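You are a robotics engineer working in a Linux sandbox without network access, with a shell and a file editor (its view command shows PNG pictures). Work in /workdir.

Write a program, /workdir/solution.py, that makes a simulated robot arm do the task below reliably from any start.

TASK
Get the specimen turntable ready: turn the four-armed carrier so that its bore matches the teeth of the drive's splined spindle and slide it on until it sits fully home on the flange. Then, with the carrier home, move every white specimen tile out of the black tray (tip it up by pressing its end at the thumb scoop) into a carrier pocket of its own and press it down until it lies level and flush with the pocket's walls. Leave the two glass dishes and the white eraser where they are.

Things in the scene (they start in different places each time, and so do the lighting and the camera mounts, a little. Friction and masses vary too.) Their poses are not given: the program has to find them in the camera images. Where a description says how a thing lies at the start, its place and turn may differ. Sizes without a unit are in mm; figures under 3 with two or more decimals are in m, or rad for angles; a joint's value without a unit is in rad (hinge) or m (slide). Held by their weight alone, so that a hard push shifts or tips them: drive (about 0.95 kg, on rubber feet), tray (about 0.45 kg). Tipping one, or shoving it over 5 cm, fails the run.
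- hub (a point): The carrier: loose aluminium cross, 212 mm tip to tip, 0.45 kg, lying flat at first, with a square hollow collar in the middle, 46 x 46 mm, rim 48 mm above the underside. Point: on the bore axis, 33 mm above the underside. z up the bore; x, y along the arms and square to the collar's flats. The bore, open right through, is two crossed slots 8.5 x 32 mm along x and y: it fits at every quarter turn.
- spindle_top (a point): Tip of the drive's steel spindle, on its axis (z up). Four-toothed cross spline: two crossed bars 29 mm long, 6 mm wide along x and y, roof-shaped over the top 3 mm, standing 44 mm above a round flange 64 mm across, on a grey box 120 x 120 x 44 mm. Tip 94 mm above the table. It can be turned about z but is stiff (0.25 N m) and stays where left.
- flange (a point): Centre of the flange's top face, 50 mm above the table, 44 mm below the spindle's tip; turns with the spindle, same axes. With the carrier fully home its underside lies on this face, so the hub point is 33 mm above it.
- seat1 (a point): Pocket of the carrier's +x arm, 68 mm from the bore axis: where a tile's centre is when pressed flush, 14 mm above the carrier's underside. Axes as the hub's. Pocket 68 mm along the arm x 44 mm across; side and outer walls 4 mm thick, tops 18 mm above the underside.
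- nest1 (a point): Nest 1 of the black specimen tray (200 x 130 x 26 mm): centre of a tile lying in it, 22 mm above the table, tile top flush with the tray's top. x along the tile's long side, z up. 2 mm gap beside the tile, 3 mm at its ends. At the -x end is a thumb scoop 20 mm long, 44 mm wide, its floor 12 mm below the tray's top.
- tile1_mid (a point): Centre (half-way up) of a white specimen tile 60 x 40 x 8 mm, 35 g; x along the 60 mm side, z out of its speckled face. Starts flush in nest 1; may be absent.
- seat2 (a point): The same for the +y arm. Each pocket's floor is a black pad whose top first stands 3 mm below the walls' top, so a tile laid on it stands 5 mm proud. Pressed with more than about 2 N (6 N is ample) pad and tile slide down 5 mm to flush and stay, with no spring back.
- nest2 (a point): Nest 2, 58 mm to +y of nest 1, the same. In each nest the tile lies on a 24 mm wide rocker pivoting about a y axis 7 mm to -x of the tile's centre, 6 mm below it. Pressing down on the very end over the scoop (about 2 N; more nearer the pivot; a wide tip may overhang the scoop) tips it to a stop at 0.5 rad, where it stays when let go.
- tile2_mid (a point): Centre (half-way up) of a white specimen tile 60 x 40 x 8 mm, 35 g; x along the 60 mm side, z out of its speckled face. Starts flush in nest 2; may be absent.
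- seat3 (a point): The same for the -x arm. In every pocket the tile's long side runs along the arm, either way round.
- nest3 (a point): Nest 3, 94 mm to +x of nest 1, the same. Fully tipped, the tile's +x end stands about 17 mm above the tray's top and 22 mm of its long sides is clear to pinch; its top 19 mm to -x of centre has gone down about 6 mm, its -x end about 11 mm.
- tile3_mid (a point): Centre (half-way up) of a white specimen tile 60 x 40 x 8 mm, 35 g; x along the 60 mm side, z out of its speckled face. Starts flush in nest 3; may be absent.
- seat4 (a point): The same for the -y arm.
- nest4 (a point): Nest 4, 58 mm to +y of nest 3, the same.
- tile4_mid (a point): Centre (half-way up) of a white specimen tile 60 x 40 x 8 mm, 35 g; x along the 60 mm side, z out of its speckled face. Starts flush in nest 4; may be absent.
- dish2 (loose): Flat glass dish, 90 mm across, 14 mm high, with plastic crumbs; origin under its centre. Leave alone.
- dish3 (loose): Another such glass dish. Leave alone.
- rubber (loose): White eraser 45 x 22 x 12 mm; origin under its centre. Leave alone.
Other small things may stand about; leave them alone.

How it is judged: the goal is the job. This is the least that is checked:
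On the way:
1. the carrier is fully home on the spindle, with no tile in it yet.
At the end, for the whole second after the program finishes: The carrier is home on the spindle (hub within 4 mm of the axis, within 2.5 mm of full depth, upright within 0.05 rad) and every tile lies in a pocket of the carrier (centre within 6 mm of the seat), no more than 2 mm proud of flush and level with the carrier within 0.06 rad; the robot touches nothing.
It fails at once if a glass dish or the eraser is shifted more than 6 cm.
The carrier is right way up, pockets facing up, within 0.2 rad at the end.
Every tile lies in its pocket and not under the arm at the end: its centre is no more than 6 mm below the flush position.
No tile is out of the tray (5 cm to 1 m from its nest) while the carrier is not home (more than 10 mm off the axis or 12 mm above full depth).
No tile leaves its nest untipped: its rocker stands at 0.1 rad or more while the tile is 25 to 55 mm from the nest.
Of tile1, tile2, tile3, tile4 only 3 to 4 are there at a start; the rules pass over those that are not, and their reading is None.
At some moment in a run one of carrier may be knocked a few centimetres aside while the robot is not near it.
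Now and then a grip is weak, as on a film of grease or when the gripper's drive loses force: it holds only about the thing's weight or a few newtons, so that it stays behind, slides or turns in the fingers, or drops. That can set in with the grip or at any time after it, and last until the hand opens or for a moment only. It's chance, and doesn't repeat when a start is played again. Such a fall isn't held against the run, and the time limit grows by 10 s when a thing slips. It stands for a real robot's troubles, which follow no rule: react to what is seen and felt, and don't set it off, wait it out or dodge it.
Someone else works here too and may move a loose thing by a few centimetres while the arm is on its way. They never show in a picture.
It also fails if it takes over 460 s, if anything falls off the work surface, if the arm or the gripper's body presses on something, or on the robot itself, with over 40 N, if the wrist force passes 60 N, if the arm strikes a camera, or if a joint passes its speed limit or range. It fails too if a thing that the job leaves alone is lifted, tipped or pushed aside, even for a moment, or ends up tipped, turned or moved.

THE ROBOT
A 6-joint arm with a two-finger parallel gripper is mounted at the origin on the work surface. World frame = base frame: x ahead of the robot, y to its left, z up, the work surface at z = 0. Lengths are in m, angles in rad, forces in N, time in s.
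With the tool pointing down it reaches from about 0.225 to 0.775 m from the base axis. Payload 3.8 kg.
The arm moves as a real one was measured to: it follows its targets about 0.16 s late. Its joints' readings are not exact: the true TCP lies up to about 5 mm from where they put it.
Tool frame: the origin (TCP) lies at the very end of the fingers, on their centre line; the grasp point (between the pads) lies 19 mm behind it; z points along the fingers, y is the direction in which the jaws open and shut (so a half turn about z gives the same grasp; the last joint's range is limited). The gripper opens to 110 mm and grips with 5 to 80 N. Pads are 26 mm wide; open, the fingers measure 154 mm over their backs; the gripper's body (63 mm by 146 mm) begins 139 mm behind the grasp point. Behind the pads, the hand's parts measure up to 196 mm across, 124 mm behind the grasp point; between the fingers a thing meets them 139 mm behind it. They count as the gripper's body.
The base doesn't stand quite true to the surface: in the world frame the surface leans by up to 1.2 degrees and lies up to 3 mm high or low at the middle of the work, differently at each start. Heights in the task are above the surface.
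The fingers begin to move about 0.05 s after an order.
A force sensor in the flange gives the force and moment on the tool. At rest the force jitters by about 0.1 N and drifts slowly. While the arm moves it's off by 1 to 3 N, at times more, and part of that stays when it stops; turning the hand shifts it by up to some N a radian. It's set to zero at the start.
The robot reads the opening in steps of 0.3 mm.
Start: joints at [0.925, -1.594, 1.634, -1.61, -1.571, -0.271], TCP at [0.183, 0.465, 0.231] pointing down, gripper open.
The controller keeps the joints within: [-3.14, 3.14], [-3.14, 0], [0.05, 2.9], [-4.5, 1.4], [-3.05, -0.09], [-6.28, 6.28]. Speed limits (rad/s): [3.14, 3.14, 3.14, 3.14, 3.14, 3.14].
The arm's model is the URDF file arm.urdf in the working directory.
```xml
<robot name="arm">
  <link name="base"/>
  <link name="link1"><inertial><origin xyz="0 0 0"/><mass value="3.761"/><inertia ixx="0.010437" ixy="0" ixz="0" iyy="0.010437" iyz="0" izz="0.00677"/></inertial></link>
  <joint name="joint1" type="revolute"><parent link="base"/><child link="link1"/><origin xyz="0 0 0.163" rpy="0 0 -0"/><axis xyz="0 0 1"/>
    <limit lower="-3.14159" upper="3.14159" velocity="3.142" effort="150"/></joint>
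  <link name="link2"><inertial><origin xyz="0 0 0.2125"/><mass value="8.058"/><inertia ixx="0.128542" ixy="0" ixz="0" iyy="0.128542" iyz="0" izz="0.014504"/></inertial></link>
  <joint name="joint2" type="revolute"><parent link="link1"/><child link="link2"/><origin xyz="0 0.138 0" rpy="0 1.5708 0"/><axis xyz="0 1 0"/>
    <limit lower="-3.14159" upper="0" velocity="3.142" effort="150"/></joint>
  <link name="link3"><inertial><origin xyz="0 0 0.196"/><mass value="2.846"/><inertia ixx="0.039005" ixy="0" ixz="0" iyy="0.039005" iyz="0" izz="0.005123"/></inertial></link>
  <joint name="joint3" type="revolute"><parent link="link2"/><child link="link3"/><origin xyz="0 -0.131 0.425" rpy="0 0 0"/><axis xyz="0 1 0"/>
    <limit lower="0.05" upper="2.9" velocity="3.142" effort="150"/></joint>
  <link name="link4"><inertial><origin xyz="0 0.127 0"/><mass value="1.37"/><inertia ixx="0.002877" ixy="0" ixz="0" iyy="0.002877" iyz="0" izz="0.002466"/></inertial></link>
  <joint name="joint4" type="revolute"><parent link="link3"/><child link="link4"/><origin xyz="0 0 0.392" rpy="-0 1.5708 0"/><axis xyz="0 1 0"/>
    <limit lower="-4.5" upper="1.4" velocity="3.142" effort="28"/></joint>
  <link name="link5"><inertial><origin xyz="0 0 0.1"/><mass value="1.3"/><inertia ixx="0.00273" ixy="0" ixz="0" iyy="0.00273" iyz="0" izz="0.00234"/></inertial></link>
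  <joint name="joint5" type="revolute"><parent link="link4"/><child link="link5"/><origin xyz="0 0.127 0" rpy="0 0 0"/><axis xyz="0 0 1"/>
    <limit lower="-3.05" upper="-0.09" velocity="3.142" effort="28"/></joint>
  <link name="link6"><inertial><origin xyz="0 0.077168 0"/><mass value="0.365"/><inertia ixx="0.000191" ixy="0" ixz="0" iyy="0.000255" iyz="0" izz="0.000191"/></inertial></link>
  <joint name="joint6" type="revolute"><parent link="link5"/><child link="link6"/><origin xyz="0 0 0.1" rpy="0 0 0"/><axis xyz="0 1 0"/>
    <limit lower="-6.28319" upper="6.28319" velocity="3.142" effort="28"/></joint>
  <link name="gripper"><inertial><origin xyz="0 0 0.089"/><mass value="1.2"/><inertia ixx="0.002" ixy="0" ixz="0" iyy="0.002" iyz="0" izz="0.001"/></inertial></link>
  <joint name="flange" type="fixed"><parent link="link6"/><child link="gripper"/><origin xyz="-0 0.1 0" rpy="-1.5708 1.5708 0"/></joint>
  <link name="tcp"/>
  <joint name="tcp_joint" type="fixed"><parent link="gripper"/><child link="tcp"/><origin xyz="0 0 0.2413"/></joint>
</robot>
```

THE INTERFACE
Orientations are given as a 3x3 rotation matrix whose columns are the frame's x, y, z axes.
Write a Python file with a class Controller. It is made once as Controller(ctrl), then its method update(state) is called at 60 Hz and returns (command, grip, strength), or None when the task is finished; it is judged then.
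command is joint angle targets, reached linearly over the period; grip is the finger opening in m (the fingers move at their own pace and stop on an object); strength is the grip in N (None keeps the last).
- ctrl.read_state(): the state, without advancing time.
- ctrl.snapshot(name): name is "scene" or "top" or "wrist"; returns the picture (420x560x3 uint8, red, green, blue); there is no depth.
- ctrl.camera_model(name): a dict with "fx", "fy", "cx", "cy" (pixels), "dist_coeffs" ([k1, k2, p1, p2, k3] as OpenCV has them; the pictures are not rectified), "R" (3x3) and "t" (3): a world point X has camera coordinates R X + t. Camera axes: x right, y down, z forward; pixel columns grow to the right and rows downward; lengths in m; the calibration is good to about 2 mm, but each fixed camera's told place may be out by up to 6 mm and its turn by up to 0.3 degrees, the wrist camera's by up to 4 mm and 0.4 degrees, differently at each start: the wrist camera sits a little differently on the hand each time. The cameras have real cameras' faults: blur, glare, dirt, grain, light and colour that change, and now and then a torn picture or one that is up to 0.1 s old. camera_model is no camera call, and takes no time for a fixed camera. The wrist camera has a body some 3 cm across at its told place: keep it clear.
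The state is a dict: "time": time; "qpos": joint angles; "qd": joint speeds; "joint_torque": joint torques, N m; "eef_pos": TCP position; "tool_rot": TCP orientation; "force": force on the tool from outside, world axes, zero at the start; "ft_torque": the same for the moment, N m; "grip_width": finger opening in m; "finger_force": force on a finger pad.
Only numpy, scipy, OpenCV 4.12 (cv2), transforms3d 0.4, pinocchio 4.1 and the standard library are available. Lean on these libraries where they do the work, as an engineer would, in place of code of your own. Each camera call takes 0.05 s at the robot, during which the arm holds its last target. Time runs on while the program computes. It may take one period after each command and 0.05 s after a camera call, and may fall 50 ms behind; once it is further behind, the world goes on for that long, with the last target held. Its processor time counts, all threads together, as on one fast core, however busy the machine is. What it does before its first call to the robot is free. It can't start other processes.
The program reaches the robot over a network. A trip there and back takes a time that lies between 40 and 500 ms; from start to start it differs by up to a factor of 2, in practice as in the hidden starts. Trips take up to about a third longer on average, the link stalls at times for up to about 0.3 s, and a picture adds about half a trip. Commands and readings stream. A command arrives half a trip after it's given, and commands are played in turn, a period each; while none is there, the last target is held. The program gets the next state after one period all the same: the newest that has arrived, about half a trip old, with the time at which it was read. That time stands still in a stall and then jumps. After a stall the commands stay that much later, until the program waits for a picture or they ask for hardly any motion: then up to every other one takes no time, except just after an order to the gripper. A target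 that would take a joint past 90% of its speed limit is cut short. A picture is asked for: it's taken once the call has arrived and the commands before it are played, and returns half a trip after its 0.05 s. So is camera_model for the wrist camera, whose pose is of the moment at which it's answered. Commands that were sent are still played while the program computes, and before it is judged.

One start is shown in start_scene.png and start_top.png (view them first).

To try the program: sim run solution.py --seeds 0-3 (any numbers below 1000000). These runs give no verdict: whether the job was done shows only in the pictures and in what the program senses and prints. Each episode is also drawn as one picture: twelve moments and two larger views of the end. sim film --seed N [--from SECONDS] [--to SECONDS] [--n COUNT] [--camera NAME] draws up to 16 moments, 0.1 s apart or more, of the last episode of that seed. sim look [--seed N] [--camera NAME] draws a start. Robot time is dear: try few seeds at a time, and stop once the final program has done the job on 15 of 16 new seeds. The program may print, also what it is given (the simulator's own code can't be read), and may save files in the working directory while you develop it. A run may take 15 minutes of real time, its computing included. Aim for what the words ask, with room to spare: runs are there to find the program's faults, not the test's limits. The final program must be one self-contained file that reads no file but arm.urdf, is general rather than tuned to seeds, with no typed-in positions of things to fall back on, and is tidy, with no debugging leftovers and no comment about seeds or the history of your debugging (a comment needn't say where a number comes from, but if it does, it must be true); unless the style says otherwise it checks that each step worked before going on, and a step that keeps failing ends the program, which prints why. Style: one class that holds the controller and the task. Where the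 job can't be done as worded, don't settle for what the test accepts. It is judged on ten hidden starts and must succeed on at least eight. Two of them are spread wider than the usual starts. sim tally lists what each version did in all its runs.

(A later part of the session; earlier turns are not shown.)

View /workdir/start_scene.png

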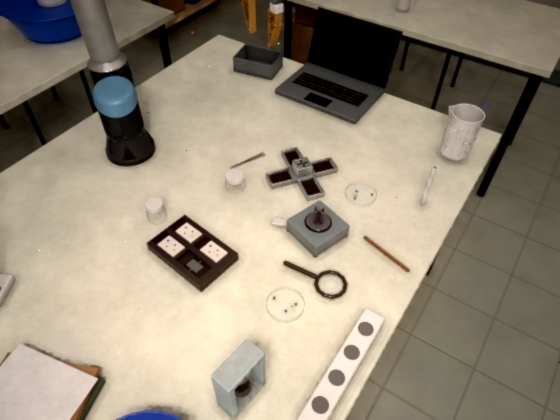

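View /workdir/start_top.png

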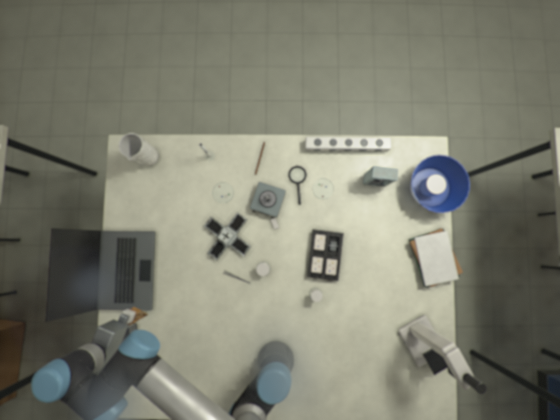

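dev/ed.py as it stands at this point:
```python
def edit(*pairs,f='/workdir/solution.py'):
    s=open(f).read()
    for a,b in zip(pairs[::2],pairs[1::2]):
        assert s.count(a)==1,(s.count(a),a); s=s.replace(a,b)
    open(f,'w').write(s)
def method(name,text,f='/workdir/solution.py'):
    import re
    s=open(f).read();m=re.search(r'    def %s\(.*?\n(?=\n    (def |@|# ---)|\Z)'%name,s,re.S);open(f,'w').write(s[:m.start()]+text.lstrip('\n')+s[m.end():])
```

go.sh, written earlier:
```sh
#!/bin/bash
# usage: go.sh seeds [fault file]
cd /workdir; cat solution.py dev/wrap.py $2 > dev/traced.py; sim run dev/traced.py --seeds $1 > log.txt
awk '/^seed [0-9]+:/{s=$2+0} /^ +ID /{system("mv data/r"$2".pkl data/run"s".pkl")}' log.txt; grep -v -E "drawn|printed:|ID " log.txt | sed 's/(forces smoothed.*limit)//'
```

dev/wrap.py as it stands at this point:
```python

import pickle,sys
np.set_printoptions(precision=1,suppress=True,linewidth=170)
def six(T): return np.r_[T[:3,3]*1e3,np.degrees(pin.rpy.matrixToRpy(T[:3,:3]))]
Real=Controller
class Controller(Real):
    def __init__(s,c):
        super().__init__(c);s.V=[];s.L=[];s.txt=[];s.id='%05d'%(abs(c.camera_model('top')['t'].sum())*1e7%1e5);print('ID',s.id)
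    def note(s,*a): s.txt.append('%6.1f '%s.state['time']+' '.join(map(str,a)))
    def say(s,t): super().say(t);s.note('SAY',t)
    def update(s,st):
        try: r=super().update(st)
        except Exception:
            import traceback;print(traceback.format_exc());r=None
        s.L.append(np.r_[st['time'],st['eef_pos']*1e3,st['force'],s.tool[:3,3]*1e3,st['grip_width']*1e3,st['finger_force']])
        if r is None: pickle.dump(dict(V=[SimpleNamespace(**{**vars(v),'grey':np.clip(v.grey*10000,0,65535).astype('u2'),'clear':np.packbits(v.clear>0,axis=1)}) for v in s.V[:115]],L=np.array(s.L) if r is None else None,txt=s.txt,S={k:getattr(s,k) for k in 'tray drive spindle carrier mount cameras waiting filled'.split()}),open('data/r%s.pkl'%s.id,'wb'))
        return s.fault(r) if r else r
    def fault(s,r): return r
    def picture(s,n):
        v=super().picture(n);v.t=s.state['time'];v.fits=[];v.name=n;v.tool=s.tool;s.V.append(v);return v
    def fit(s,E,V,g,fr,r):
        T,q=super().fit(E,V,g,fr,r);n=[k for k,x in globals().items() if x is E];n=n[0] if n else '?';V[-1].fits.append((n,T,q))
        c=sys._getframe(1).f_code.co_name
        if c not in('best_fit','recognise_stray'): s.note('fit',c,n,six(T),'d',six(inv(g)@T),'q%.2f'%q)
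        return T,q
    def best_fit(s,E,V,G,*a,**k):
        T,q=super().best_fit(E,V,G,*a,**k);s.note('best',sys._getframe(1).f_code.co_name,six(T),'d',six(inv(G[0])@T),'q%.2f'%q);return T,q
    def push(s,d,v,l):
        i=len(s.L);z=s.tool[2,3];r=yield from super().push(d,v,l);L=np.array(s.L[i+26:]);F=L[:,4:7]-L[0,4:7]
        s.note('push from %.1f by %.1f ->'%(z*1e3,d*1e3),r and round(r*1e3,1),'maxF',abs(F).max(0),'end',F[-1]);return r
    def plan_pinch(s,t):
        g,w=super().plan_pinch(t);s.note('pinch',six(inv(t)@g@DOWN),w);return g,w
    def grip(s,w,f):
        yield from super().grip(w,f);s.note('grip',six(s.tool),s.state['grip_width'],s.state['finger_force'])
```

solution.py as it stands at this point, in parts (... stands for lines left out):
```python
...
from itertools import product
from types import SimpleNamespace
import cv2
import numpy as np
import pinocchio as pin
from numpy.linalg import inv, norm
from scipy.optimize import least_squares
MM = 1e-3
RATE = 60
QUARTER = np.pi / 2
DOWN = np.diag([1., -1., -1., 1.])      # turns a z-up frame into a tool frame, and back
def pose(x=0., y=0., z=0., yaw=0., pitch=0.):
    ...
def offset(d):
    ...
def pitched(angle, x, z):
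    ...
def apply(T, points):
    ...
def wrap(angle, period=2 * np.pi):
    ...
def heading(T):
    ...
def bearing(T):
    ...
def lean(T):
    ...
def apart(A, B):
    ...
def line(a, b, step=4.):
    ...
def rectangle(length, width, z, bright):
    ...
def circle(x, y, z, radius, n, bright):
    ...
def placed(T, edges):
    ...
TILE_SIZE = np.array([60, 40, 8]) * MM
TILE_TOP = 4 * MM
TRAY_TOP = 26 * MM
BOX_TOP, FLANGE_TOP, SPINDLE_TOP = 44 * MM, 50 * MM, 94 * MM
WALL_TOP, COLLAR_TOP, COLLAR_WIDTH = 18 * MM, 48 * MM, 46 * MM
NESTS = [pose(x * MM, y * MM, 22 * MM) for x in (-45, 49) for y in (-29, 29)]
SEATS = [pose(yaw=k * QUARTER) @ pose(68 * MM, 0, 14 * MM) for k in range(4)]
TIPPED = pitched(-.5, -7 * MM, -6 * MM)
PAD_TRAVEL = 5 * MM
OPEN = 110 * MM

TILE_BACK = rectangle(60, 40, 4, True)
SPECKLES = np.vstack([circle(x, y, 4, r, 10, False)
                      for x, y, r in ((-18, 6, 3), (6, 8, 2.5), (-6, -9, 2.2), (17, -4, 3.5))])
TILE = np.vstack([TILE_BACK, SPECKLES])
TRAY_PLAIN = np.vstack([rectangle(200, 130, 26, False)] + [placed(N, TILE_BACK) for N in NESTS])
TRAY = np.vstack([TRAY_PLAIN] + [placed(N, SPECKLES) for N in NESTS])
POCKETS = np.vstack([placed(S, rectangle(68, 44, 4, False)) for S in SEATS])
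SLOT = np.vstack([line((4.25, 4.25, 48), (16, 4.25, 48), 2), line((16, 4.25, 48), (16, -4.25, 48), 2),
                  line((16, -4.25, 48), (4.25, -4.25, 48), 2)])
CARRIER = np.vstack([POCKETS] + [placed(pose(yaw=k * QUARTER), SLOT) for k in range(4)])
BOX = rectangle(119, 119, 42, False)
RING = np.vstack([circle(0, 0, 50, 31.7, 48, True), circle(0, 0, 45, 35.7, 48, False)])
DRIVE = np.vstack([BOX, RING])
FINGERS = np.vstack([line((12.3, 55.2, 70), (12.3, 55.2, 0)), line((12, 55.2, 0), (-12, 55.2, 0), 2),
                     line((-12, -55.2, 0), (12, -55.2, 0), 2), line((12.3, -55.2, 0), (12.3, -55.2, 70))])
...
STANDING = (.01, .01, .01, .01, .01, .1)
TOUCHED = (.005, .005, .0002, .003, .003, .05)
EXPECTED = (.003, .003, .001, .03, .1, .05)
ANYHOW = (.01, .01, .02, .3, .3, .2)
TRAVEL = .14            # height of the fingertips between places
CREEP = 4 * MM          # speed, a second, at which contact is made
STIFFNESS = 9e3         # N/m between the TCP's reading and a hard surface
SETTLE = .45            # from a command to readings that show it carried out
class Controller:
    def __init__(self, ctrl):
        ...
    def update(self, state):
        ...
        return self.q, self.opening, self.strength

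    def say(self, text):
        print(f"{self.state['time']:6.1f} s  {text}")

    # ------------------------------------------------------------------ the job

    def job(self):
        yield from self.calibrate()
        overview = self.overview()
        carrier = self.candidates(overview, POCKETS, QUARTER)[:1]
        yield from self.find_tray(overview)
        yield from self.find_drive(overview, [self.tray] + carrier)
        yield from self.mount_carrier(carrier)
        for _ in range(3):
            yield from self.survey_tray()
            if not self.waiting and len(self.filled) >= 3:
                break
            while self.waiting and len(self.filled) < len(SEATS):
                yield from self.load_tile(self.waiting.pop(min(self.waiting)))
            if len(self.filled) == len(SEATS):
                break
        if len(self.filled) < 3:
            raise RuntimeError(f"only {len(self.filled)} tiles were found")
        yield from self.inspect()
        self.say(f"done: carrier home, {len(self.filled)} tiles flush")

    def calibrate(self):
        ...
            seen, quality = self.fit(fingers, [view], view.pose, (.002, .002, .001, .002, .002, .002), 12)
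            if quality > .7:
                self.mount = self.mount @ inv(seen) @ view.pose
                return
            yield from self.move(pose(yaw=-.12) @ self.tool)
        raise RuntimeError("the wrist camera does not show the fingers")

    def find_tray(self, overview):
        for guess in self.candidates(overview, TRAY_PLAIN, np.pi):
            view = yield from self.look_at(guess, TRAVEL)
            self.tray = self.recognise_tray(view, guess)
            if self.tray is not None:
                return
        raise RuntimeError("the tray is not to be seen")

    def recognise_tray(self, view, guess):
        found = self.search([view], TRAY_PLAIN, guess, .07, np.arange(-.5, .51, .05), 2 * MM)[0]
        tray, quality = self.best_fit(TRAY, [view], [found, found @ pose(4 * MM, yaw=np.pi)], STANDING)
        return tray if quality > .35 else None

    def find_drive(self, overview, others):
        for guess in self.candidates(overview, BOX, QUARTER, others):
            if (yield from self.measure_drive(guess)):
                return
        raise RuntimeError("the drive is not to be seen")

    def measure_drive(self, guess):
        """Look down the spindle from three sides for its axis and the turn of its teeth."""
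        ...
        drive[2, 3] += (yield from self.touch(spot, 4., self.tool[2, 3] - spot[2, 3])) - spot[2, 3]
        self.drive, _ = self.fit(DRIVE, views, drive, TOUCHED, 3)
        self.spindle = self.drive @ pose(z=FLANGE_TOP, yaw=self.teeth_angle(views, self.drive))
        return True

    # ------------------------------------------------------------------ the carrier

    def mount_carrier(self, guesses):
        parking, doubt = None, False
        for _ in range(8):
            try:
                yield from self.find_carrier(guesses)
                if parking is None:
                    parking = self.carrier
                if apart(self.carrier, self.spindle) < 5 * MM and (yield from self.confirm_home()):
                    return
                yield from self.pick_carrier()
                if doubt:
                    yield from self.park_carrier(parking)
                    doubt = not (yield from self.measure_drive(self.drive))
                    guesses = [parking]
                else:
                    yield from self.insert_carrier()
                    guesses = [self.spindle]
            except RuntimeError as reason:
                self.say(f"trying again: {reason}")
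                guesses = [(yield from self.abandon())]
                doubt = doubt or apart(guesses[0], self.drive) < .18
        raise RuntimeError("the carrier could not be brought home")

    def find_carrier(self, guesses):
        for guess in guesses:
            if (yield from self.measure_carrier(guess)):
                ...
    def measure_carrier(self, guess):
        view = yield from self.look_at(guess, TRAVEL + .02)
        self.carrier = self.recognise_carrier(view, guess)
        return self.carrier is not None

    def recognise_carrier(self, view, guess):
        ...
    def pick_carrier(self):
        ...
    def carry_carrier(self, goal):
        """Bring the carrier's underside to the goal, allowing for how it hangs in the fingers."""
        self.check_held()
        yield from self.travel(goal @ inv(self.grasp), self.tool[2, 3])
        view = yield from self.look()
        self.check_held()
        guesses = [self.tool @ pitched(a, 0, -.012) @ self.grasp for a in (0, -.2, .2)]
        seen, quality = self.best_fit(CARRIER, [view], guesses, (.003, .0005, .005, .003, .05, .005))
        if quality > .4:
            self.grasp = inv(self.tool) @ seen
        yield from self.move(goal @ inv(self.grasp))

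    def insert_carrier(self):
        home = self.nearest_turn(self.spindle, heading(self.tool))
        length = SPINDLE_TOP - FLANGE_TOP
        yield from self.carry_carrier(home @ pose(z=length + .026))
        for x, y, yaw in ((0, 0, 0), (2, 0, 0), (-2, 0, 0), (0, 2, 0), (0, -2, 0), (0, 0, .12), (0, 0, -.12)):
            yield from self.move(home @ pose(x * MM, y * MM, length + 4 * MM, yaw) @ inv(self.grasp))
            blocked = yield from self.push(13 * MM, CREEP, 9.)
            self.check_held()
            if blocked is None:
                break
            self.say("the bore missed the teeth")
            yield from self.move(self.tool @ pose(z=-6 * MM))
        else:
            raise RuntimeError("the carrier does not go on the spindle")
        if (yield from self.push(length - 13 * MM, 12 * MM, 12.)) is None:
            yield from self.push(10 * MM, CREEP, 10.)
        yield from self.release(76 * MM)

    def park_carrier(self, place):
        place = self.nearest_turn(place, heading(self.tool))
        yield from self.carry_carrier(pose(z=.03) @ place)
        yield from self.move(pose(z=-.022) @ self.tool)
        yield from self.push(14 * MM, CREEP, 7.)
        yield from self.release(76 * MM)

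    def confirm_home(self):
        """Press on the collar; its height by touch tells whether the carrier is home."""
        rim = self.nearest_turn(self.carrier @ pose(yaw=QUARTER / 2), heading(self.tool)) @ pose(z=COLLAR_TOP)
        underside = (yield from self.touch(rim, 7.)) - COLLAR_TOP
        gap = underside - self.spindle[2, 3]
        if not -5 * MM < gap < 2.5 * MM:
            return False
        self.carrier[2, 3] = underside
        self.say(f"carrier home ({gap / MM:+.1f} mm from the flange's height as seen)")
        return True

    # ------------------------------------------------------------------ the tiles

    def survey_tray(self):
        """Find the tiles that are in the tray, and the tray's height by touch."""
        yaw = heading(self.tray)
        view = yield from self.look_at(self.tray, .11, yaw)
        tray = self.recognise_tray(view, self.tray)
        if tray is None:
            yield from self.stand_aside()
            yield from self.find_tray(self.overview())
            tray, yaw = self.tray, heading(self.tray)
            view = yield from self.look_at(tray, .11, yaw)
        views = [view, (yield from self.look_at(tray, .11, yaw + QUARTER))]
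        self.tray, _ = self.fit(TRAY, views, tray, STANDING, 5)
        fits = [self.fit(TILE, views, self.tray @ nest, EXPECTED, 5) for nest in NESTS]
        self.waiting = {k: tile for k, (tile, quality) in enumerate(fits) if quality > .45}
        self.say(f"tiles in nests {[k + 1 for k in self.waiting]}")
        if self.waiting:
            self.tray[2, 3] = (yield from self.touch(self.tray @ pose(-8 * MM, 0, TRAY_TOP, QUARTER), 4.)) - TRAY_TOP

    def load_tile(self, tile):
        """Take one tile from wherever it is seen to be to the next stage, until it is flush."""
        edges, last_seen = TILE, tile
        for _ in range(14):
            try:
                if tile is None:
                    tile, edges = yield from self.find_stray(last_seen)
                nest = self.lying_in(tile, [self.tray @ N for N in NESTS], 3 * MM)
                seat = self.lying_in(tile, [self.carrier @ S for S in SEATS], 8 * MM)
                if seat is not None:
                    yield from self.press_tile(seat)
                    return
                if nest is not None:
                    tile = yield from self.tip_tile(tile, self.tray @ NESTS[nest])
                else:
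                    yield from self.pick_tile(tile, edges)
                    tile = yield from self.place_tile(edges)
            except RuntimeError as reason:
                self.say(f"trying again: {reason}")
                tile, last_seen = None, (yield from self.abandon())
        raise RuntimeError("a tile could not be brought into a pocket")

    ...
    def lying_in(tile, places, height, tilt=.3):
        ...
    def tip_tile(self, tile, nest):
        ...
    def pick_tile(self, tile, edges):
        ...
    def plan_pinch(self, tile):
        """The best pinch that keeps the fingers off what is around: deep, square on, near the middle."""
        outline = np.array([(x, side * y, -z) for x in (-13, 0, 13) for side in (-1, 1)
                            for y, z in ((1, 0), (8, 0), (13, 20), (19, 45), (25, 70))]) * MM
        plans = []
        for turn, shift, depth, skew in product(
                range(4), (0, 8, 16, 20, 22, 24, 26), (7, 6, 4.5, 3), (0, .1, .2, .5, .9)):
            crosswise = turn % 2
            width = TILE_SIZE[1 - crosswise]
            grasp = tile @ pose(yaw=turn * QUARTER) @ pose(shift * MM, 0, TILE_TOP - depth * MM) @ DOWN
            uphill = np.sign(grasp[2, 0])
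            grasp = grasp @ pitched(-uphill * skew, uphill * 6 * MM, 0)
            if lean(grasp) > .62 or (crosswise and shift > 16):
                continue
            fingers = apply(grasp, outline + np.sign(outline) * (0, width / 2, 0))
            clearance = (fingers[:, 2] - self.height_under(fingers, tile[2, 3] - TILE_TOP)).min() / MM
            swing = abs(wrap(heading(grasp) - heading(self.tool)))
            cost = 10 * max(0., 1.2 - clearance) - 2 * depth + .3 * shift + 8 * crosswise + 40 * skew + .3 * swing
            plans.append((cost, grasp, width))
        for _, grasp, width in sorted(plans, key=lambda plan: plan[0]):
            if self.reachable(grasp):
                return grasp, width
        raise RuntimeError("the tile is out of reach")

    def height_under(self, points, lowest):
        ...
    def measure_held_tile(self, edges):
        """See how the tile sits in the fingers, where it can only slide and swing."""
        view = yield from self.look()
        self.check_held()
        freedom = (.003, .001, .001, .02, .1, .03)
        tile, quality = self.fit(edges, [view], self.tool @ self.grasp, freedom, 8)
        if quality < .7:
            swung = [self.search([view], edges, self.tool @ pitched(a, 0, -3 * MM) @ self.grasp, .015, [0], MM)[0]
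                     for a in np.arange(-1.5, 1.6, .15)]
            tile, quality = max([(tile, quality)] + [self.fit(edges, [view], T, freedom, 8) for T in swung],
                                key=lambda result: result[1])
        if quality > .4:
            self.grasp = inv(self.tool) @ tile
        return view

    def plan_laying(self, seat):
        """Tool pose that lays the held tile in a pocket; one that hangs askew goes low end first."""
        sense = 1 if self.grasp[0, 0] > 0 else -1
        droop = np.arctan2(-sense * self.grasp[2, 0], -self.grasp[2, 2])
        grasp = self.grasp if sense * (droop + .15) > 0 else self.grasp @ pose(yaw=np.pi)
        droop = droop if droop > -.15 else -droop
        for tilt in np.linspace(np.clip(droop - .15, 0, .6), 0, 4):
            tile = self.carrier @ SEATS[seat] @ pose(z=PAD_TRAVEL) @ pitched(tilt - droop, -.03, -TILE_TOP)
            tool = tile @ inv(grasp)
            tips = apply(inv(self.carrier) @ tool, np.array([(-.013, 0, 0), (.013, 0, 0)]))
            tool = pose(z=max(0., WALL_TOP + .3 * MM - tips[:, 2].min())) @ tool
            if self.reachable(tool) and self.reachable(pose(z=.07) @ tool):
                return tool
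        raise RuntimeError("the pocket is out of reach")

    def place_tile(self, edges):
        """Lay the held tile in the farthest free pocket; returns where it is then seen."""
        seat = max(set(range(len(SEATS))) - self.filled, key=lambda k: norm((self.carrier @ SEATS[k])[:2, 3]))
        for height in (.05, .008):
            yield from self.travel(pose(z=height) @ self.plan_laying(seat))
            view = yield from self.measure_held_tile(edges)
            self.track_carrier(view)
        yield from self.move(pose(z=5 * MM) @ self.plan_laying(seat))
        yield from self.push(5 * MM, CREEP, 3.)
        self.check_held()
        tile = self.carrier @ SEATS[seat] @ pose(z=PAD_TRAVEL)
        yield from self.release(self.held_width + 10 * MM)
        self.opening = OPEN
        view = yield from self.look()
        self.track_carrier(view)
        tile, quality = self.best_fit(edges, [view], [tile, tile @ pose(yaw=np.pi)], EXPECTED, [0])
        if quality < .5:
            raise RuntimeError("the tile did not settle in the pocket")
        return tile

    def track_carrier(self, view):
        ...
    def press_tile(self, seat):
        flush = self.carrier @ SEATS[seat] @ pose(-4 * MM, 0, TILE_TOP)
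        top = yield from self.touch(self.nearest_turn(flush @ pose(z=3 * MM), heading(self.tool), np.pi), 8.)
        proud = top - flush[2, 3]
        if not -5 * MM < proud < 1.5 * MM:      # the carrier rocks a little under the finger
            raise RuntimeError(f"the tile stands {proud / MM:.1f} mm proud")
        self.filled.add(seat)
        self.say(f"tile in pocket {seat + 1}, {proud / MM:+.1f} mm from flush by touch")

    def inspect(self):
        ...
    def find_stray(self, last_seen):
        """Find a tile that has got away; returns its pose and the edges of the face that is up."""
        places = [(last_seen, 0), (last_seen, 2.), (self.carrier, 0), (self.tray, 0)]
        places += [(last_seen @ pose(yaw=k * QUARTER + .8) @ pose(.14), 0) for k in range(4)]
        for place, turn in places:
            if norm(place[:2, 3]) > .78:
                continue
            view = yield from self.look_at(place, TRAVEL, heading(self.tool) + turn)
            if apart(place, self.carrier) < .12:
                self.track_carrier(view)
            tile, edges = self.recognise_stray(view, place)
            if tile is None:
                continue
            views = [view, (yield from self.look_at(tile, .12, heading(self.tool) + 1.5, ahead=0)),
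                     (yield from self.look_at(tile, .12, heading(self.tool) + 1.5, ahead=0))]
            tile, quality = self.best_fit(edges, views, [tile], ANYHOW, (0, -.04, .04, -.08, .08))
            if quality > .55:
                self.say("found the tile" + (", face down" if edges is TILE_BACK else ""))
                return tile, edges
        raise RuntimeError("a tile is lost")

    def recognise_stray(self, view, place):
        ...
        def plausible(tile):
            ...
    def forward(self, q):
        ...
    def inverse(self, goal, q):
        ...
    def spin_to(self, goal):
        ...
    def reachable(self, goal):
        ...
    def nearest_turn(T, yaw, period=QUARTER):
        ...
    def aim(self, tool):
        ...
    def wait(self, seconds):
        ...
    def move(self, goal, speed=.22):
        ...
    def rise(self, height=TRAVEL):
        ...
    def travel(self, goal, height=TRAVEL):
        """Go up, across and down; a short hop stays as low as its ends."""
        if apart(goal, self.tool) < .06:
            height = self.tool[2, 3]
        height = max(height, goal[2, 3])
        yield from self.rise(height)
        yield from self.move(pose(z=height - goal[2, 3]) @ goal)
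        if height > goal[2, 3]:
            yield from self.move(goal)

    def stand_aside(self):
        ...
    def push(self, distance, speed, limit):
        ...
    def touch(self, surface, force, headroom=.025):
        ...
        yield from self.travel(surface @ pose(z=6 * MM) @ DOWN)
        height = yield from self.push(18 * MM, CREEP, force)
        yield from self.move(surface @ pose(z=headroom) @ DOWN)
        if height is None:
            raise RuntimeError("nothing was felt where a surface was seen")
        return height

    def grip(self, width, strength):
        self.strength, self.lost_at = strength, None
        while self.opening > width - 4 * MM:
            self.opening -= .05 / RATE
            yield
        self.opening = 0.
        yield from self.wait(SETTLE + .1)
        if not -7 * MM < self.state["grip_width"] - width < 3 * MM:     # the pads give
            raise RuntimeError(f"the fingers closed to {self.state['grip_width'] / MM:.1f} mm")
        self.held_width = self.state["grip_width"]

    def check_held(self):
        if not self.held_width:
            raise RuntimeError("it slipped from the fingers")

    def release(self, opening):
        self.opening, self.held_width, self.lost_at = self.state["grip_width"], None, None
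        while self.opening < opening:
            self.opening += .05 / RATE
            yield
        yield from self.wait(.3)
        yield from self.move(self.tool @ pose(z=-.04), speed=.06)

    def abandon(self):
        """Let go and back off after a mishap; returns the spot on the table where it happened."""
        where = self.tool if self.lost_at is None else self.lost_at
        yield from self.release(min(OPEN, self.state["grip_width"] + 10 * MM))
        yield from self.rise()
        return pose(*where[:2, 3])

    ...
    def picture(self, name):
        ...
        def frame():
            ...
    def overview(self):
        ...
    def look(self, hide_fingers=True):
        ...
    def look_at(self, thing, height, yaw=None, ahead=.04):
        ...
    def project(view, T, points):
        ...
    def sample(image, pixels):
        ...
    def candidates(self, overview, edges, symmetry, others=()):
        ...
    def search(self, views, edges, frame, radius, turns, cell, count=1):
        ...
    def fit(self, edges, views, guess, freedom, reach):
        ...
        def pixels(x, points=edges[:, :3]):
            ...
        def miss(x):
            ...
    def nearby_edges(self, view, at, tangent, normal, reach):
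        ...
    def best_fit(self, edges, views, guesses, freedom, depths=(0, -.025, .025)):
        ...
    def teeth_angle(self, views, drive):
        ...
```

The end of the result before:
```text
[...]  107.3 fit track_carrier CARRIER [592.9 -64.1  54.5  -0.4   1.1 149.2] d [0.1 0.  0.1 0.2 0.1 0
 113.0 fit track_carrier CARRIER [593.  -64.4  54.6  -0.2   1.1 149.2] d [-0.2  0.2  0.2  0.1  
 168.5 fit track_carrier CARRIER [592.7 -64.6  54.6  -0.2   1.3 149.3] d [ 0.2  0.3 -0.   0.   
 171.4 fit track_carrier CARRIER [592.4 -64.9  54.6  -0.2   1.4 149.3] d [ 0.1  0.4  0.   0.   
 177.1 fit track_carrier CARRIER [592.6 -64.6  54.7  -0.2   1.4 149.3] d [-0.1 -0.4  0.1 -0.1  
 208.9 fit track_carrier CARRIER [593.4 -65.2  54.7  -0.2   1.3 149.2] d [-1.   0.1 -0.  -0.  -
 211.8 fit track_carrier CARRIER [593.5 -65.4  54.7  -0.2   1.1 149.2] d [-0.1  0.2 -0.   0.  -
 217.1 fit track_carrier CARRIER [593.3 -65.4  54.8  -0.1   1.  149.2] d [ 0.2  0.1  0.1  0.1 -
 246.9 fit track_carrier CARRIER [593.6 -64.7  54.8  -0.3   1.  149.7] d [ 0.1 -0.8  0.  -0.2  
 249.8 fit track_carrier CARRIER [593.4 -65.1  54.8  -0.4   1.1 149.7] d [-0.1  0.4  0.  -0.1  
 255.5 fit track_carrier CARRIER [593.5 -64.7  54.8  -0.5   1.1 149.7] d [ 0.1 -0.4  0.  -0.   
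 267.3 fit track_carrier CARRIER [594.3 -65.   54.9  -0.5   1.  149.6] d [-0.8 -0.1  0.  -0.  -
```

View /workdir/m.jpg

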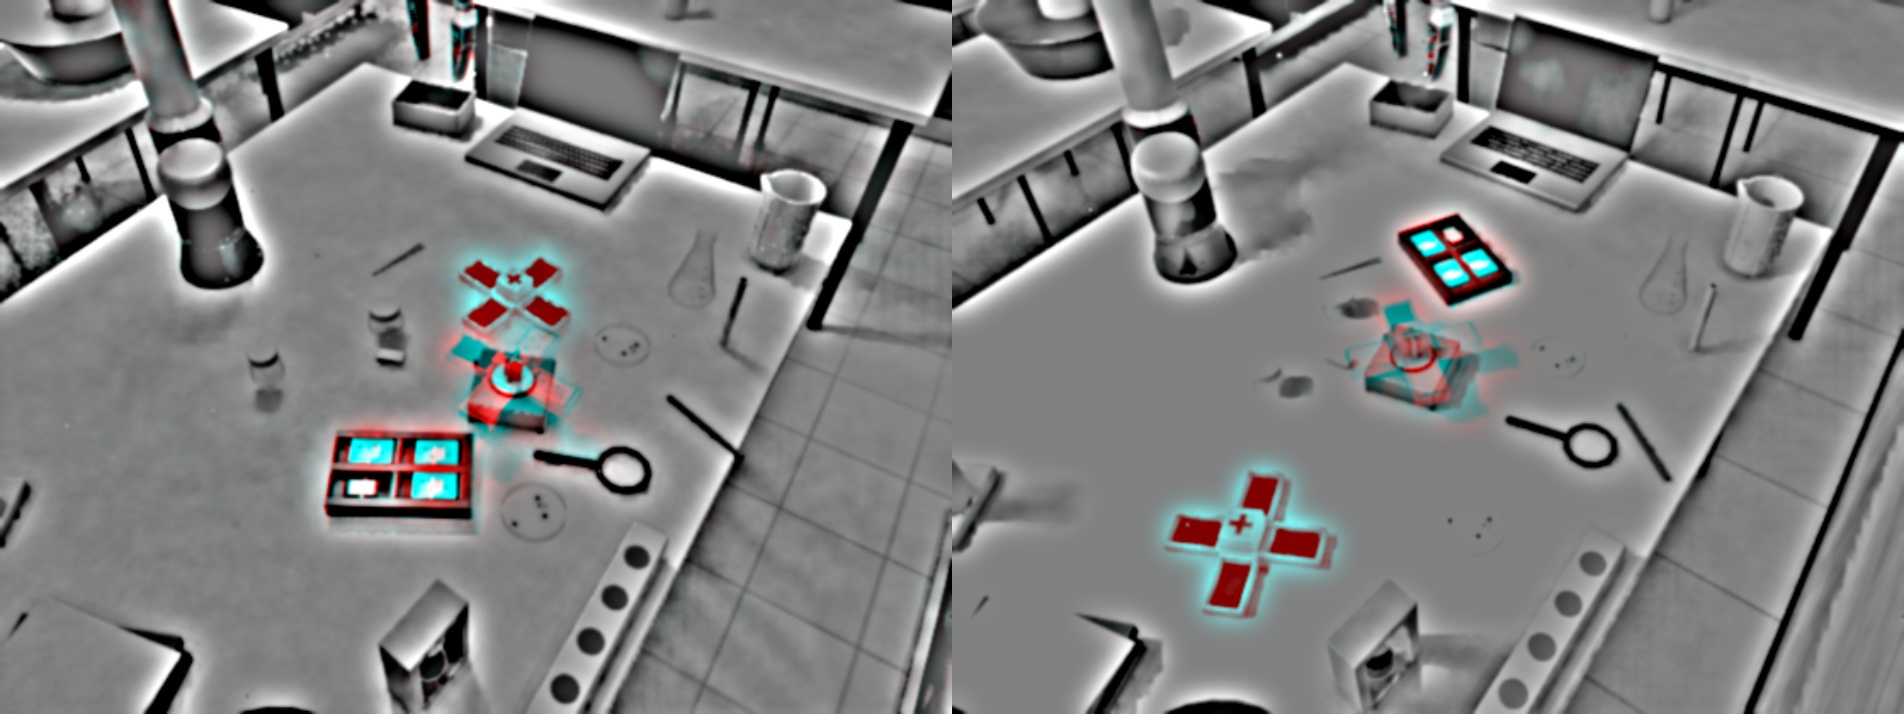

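```bash
cd /workdir/dev; python3 - <<'E'
from ed import *
method('job','''
    def job(self):
        yield from self.calibrate()
        overview = self.overview()
        carrier = self.candidates(overview, POCKETS, QUARTER)[:1]
        yield from self.find_tray(overview)
        yield from self.find_drive(overview, [self.tray] + carrier)
        yield from self.mount_carrier(carrier)
        while len(self.filled) < len(SEATS):
            yield from self.survey_tray()
            if not self.waiting:
                break
            yield from self.load_tile(self.waiting.pop(min(self.waiting)))
        yield from self.inspect()
        self.say(f"done: carrier home, {len(self.filled)} tiles flush")
''')
method('find_tray','''
    def find_tray(self, overview):
        """Its place by sight, and its height by touching the rib between the nests."""
        for guess, turn in product(self.candidates(overview, TRAY_PLAIN, np.pi)[:3], (0, .6)):
            view = yield from self.look_at(guess, TRAVEL, heading(self.tool) + turn, ahead=.055)
            found = self.search([view], TRAY_PLAIN, guess, .07, np.arange(-.5, .51, .05), 2 * MM)[0]
            self.tray, quality = self.best_fit(TRAY, [view], [found, found @ pose(4 * MM, yaw=np.pi)], STANDING)
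            if quality > .4:
                rib = self.nearest_turn(self.tray @ pose(-8 * MM, 0, TRAY_TOP), heading(self.tool))
                self.tray[2, 3] += (yield from self.touch(rib, 4.)) - rib[2, 3]
                self.waiting = {k: self.tray @ nest for k, nest in enumerate(NESTS)}
                return
        raise RuntimeError("the tray is not to be seen")
''')
method('recognise_tray','');edit('\n\n\n    def find_drive','\n\n    def find_drive')
method('survey_tray','''
    def survey_tray(self):
        """Follow the tray, which may have moved, and see which nests still hold a tile."""
        edges = np.vstack([TRAY_OUTLINE] + [placed(NESTS[k], TILE) for k in self.waiting])
        yaw = heading(self.nearest_turn(self.tray @ pose(yaw=QUARTER), heading(self.tool), np.pi))
        for turn in (0, .8, -.8):
            view = yield from self.look_at(self.tray, .12, yaw + turn, ahead=.055)
            found = self.search([view], edges, self.tray, .07, np.arange(-.5, .51, .05), 2 * MM)
            tray, quality = self.best_fit(edges, [view], [self.tray] + found, TOUCHED, [0])
            if quality > .35:
                self.tray = tray
            fits = [self.fit(TILE, [view], self.tray @ nest, EXPECTED, 8) for nest in NESTS]
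            seen = {k: tile for k, (tile, quality) in enumerate(fits) if quality > .55}
            if len(seen) >= (len(self.waiting) if self.filled else 3):
                break
        # A tile that has been knocked askew stays on the list, to be searched for in its turn.
        self.waiting = {**self.waiting, **seen} if self.filled else seen
        if len(self.waiting) + len(self.filled) < 3:
            raise RuntimeError("fewer than three tiles are to be seen")
''')
edit('TRAY_PLAIN = np.vstack([rectangle(200, 130, 26, False)] +','TRAY_OUTLINE = rectangle(200, 130, 26, False)\nTRAY_PLAIN = np.vstack([TRAY_OUTLINE] +')
method('mount_carrier','''
    def mount_carrier(self, guesses):
        parking = None
        for _ in range(8):
            try:
                yield from self.find_carrier(guesses)
                if parking is None:
                    parking = self.carrier
                if apart(self.carrier, self.spindle) < .02 and (yield from self.confirm_home()):
                    return
                yield from self.pick_carrier()
                guesses = [self.spindle]
                if not (yield from self.insert_carrier()):
                    yield from self.park_carrier(parking)
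                    yield from self.measure_drive(self.drive)
                    guesses = [parking]
            except RuntimeError as reason:
                self.say(f"trying again: {reason}")
                guesses = [(yield from self.abandon(TRAVEL + .06))]
        raise RuntimeError("the carrier could not be brought home")
''')
method('insert_carrier','''
    def insert_carrier(self):
        """Slide the carrier down the spindle and let go; returns False, still holding it, if it won't go on."""
        home = self.nearest_turn(self.spindle, heading(self.tool))
        length = SPINDLE_TOP - FLANGE_TOP
        yield from self.carry_carrier(home @ pose(z=length + .026))
        for x, y, yaw in ((0, 0, 0), (0, 0, .15), (0, 0, -.15), (3, 0, 0), (-3, 0, 0), (0, 3, 0), (0, -3, 0)):
            yield from self.move(home @ pose(x * MM, y * MM, length + 3 * MM, yaw) @ inv(self.grasp))
            blocked = yield from self.push(12 * MM, CREEP, 9.)
            self.check_held()
            if blocked is None:
                self.strength = 15.     # a light grip slides before it can press hard
                if (yield from self.push(length - 12 * MM, 12 * MM, 12.)) is None:
                    yield from self.push(10 * MM, CREEP, 8.)
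                yield from self.release(76 * MM)
                return True
            self.say("the bore missed the teeth")
            yield from self.move(self.tool @ pose(z=-6 * MM))
        yield from self.move(pose(z=.025) @ self.tool)
        return False
''')
method('plan_laying','''
    def plan_laying(self, seats):
        """The farthest of the pockets that suits, and the tool pose that lays the held tile in it.

        The gripped end goes outward, clear of the collar.  A tile that droops is levelled by
        tilting the hand, as far as that goes, and put in low end first.
        """
        grasp = self.grasp
        if (grasp[2, 0] > 0) if abs(grasp[2, 0]) > .15 else (inv(grasp)[0, 3] < 0):
            grasp = grasp @ pose(yaw=np.pi)
        droop = np.arctan2(-grasp[2, 0], -grasp[2, 2])
        seats = sorted(seats, key=lambda k: -norm((self.carrier @ SEATS[k])[:2, 3]))
        for tilt, seat in product(np.linspace(np.clip(droop - .15, 0, .8), 0, 5), seats):
            tile = self.carrier @ SEATS[seat] @ pose(z=PAD_TRAVEL) @ pitched(tilt - droop, -.027, -TILE_TOP)
            tool = tile @ inv(grasp)
            tips = apply(inv(self.carrier) @ tool, np.array([(-.013, 0, 0), (.013, 0, 0)]))
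            tool = pose(z=max(0., WALL_TOP + .7 * MM - tips[:, 2].min())) @ tool
            if self.reachable(tool) and self.reachable(pose(z=.07) @ tool):
                return seat, tool
        raise RuntimeError("no free pocket is within reach")
''')
edit('''        """Lay the held tile in the farthest free pocket; returns where it is then seen."""
        seat = max(set(range(len(SEATS))) - self.filled, key=lambda k: norm((self.carrier @ SEATS[k])[:2, 3]))
        for height in (.05, .008):
            yield from self.travel(pose(z=height) @ self.plan_laying(seat))
            view = yield from self.measure_held_tile(edges)
            self.track_carrier(view)
        yield from self.move(pose(z=5 * MM) @ self.plan_laying(seat))
        yield from self.push(5 * MM, CREEP, 3.)
''','''        """Lay the held tile in a free pocket; returns where it is then seen."""
        seat, tool = self.plan_laying(set(range(len(SEATS))) - self.filled)
        for height in (.06, .008):
            yield from self.travel(pose(z=height) @ tool)
            self.track_carrier((yield from self.measure_held_tile(edges)))
            seat, tool = self.plan_laying([seat])
        yield from self.move(pose(z=4 * MM) @ tool)
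        if (yield from self.push(4 * MM, CREEP, 2.5)) is not None:
            yield from self.move(pose(z=.5 * MM) @ self.tool)
''',
'np.arange(-1.5, 1.6, .15)','np.arange(-.3, 1.7, .15)',
'heading(self.tool), np.pi), 8.)','heading(self.tool), np.pi), 7.)',
'(7, 6, 4.5, 3)','(6.5, 5, 3.5)','max(0., 1.2 - clearance)','max(0., 1 - clearance)',
'self.look_at(guess, TRAVEL + .02)','self.look_at(guess, max(TRAVEL + .02, self.tool[2, 3]))',
'''        guesses = [self.tool @ pitched(a, 0, -.012) @ self.grasp for a in (0, -.2, .2)]
        seen, quality = self.best_fit(CARRIER, [view], guesses, (.003, .0005, .005, .003, .05, .005))''',
'''        guesses = [self.tool @ pitched(swing, 0, -.012) @ pose(z=slide * MM) @ self.grasp
                   for swing in (0, -.12, .12, -.25, .25) for slide in range(0, 25, 6)]
        seen, quality = self.best_fit(CARRIER, [view], guesses, (.003, .0005, .005, .003, .05, .005), [0])''',
'''    def abandon(self):''','''    def abandon(self, height=TRAVEL):''',
'''        yield from self.rise()
        return pose(*where''','''        yield from self.rise(height)
        return pose(*where''',
'''        rim = self.nearest_turn(self.carrier @ pose(yaw''','''        if lean(self.carrier) > .08 or abs(self.carrier[2, 3] - self.spindle[2, 3]) > .03:
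            return False
        rim = self.nearest_turn(self.carrier @ pose(yaw''',
'''            try:
                if tile is None:
                    tile, edges = yield from self.find_stray(last_seen)
''','''            try:
''','''                tile, last_seen = None, (yield from self.abandon())
''','''                tile, edges = yield from self.find_stray((yield from self.abandon()))
''','edges, last_seen = TILE, tile\n        for _ in range(14)','edges = TILE\n        for _ in range(10)',
'for place, turn in places:','for place, turn in places + [(place, 1.) for place, _ in places]:')
method('grip','''
    def grip(self, width, strength):
        """Close gently on a thing of that width; a grip that feels weak is taken again."""
        self.strength, self.lost_at = strength, None
        for _ in range(3):
            while self.opening > width - 4 * MM:
                self.opening -= .05 / RATE
                yield
            self.opening = 0.
            yield from self.wait(SETTLE + .1)
            if not -7 * MM < self.state["grip_width"] - width < 3 * MM:     # the pads give
                raise RuntimeError(f"the fingers closed to {self.state['grip_width'] / MM:.1f} mm")
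            if self.state["finger_force"] > .7 * strength:
                self.held_width = self.state["grip_width"]
                return
            self.say("the grip feels weak")
            self.opening = width + 8 * MM
            yield from self.wait(.3)
        raise RuntimeError("the grip stays weak")
''')
edit("        return s.fault(r) if r else r","""        if s.held_width and st['finger_force']<.6*s.strength and st['time']>getattr(s,'tw',0)+6: s.tw=st['time'];s.say('[dev] pad force %.1f'%st['finger_force'])
        return s.fault(r) if r else r""","c not in('best_fit','recognise_stray')","c not in('best_fit','recognise_stray') and not(c=='measure_held_tile' and len(V[-1].fits)>1 and q<.6)",f='wrap.py')
E
cat > f_tile.py <<'E'
Traced=Controller
class Controller(Traced):
    until=-1;done=None
    def place_tile(s,e):
        if s.done is None: s.done=set();s.rng=np.random.default_rng()
        k=len(s.filled)
        if k not in s.done:
            s.done.add(k);s.t0=s.state['time']+s.rng.uniform(0.2,4);s.mode=s.rng.choice([.0396,.0399,.0402,.042]);s.until=s.t0+s.rng.uniform(.2,.7);s.say('[dev] fault at %.1f %s'%(s.t0,s.mode))
        return (yield from super().place_tile(e))
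    def fault(s,r):
        return (r[0],s.mode,r[2]) if s.until>s.state['time']>s.t0 else r
E
cat > f_car.py <<'E'
Traced=Controller
class Controller(Traced):
    until=-1;n=0
    def insert_carrier(s):
        s.n+=1
        if s.n<=3: s.t0=s.state['time']+np.random.default_rng().uniform(0,.5)+(s.n-1)*.45;s.until=s.t0+.4;s.say('[dev] fault at %.1f'%s.t0)
        return (yield from super().insert_carrier())
    def fault(s,r):
        return (r[0],.047,r[2]) if s.until>s.state['time']>s.t0 else r
    def survey_tray(s):
        raise RuntimeError('[dev] end'); yield
E
time ./go.sh 2,3,4,6 dev/f_tile.py
```

```text
seed 2: ran (353.32 s, 26.18 s of it while the program computed)
  peaks : {'wrist_N': 16.09, 'joint_speed': 0.66}; upsets: ['carrier was moved 19 mm at 23.5 s', 'carrier knocked at 65.3 s']
      63.5 s  carrier home (-0.1 mm from the flange's height as seen)
      85.2 s  [dev] fault at 86.1 0.0402
      86.5 s  [dev] pad force 4.6
      89.4 s  trying again: it slipped from the fingers
      99.9 s  found the tile
     127.6 s  tile in pocket 4, +0.5 mm from flush by touch
     149.0 s  [dev] fault at 151.8 0.042
     152.2 s  [dev] pad force 3.9
     153.4 s  trying again: it slipped from the fingers
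     188.3 s  found the tile
     213.8 s  tile in pocket 1, -0.3 mm from flush by touch
     232.0 s  the grip feels weak
     234.3 s  [dev] fault at 235.5 0.042
     235.9 s  [dev] pad force 5.9
     238.4 s  trying again: it slipped from the fingers
     251.7 s  found the tile
     280.9 s  tile in pocket 3, +0.1 mm from flush by touch
     302.7 s  [dev] fault at 303.3 0.042
     303.9 s  [dev] pad force 5.7
     307.6 s  trying again: it slipped from the fingers
     318.6 s  found the tile
     346.2 s  tile in pocket 2, +0.3 mm from flush by touch
     350.8 s  done: carrier home, 4 tiles flush
seed 3: ran (254.33 s, 6.3 s of it while the program computed)
  peaks : {'wrist_N': 31.3, 'joint_speed': 0.67}; upsets: ['carrier was moved 25 mm at 14.0 s', 'carrier knocked at 62.6 s']
      60.8 s  carrier home (-1.5 mm from the flange's height as seen)
      80.3 s  [dev] fault at 82.8 0.042
      83.1 s  [dev] pad force 5.9
      84.2 s  trying again: it slipped from the fingers
      94.1 s  found the tile
     106.9 s  trying again: it slipped from the fingers
     116.7 s  found the tile
     141.5 s  tile in pocket 4, +0.7 mm from flush by touch
     161.2 s  [dev] fault at 162.9 0.0396
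     163.2 s  [dev] pad force 4.4
     177.5 s  tile in pocket 1, -0.3 mm from flush by touch
     196.0 s  [dev] fault at 198.3 0.0402
     198.6 s  [dev] pad force 3.7
     202.5 s  trying again: it slipped from the fingers
     212.6 s  found the tile, face down
     243.3 s  tile in pocket 3, +0.1 mm from flush by touch
     252.0 s  done: carrier home, 3 tiles flush
seed 4: ran (408.62 s, 13.79 s of it while the program computed)
  peaks : {'wrist_N': 16.72, 'joint_speed': 0.68}
      57.0 s  carrier home (+0.5 mm from the flange's height as seen)
      76.8 s  [dev] fault at 77.6 0.0402
      77.8 s  [dev] pad force 4.6
      80.3 s  trying again: it slipped from the fingers
      89.6 s  found the tile
     121.7 s  tile in pocket 4, +0.3 mm from flush by touch
     144.8 s  [dev] fault at 145.3 0.0402
     145.7 s  [dev] pad force 5.1
     151.2 s  trying again: it slipped from the fingers
     160.9 s  found the tile
     189.4 s  tile in pocket 1, +0.9 mm from flush by touch
     207.5 s  [dev] fault at 209.1 0.0399
     209.4 s  [dev] pad force 5.0
     214.2 s  trying again: it slipped from the fingers
     224.3 s  found the tile, face down
     249.5 s  tile in pocket 3, +0.9 mm from flush by touch
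     269.7 s  [dev] fault at 271.7 0.0399
     271.9 s  [dev] pad force 5.0
     287.6 s  trying again: the tile stands 2.3 mm proud
     296.3 s  found the tile
     301.6 s  trying again: the tile stands 2.5 mm proud
     313.3 s  found the tile
     318.7 s  trying again: the tile stands 2.5 mm proud
     327.4 s  found the tile
     332.7 s  trying again: the tile stands 2.6 mm proud
     344.5 s  found the tile
     349.7 s  trying again: the tile stands 2.8 mm proud
     358.5 s  found the tile
     363.7 s  trying again: the tile stands 2.8 mm proud
     375.5 s  found the tile
     380.7 s  trying again: the tile stands 3.1 mm proud
     389.4 s  found the tile
     394.6 s  trying again: the tile stands 3.1 mm proud
     406.4 s  found the tile
     406.4 s  giving up: a tile could not be brought into a pocket
seed 6: ran (218.94 s, 4.76 s of it while the program computed)
  peaks : {'wrist_N': 15.93, 'joint_speed': 0.74}; upsets: ['carrier knocked at 9.2 s']
      63.9 s  carrier home (-0.6 mm from the flange's height as seen)
      83.0 s  [dev] pad force 4.8
      83.0 s  [dev] fault at 86.8 0.0396
     101.6 s  tile in pocket 4, -2.7 mm from flush by touch
     120.6 s  the grip feels weak
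     121.7 s  the grip feels weak
     124.0 s  [dev] fault at 127.2 0.042
     127.5 s  [dev] pad force 3.4
     127.9 s  trying again: it slipped from the fingers
     137.4 s  found the tile
     144.2 s  tile in pocket 3, -2.2 mm from flush by touch
     163.4 s  [dev] fault at 164.8 0.0402
     165.1 s  [dev] pad force 4.7
     167.4 s  trying again: it slipped from the fingers
     177.3 s  found the tile
     206.6 s  tile in pocket 1, -2.1 mm from flush by touch
     216.5 s  done: carrier home, 3 tiles flush
4 run

real	7m53.391s
user	0m0.035s
sys	0m0.024s
```

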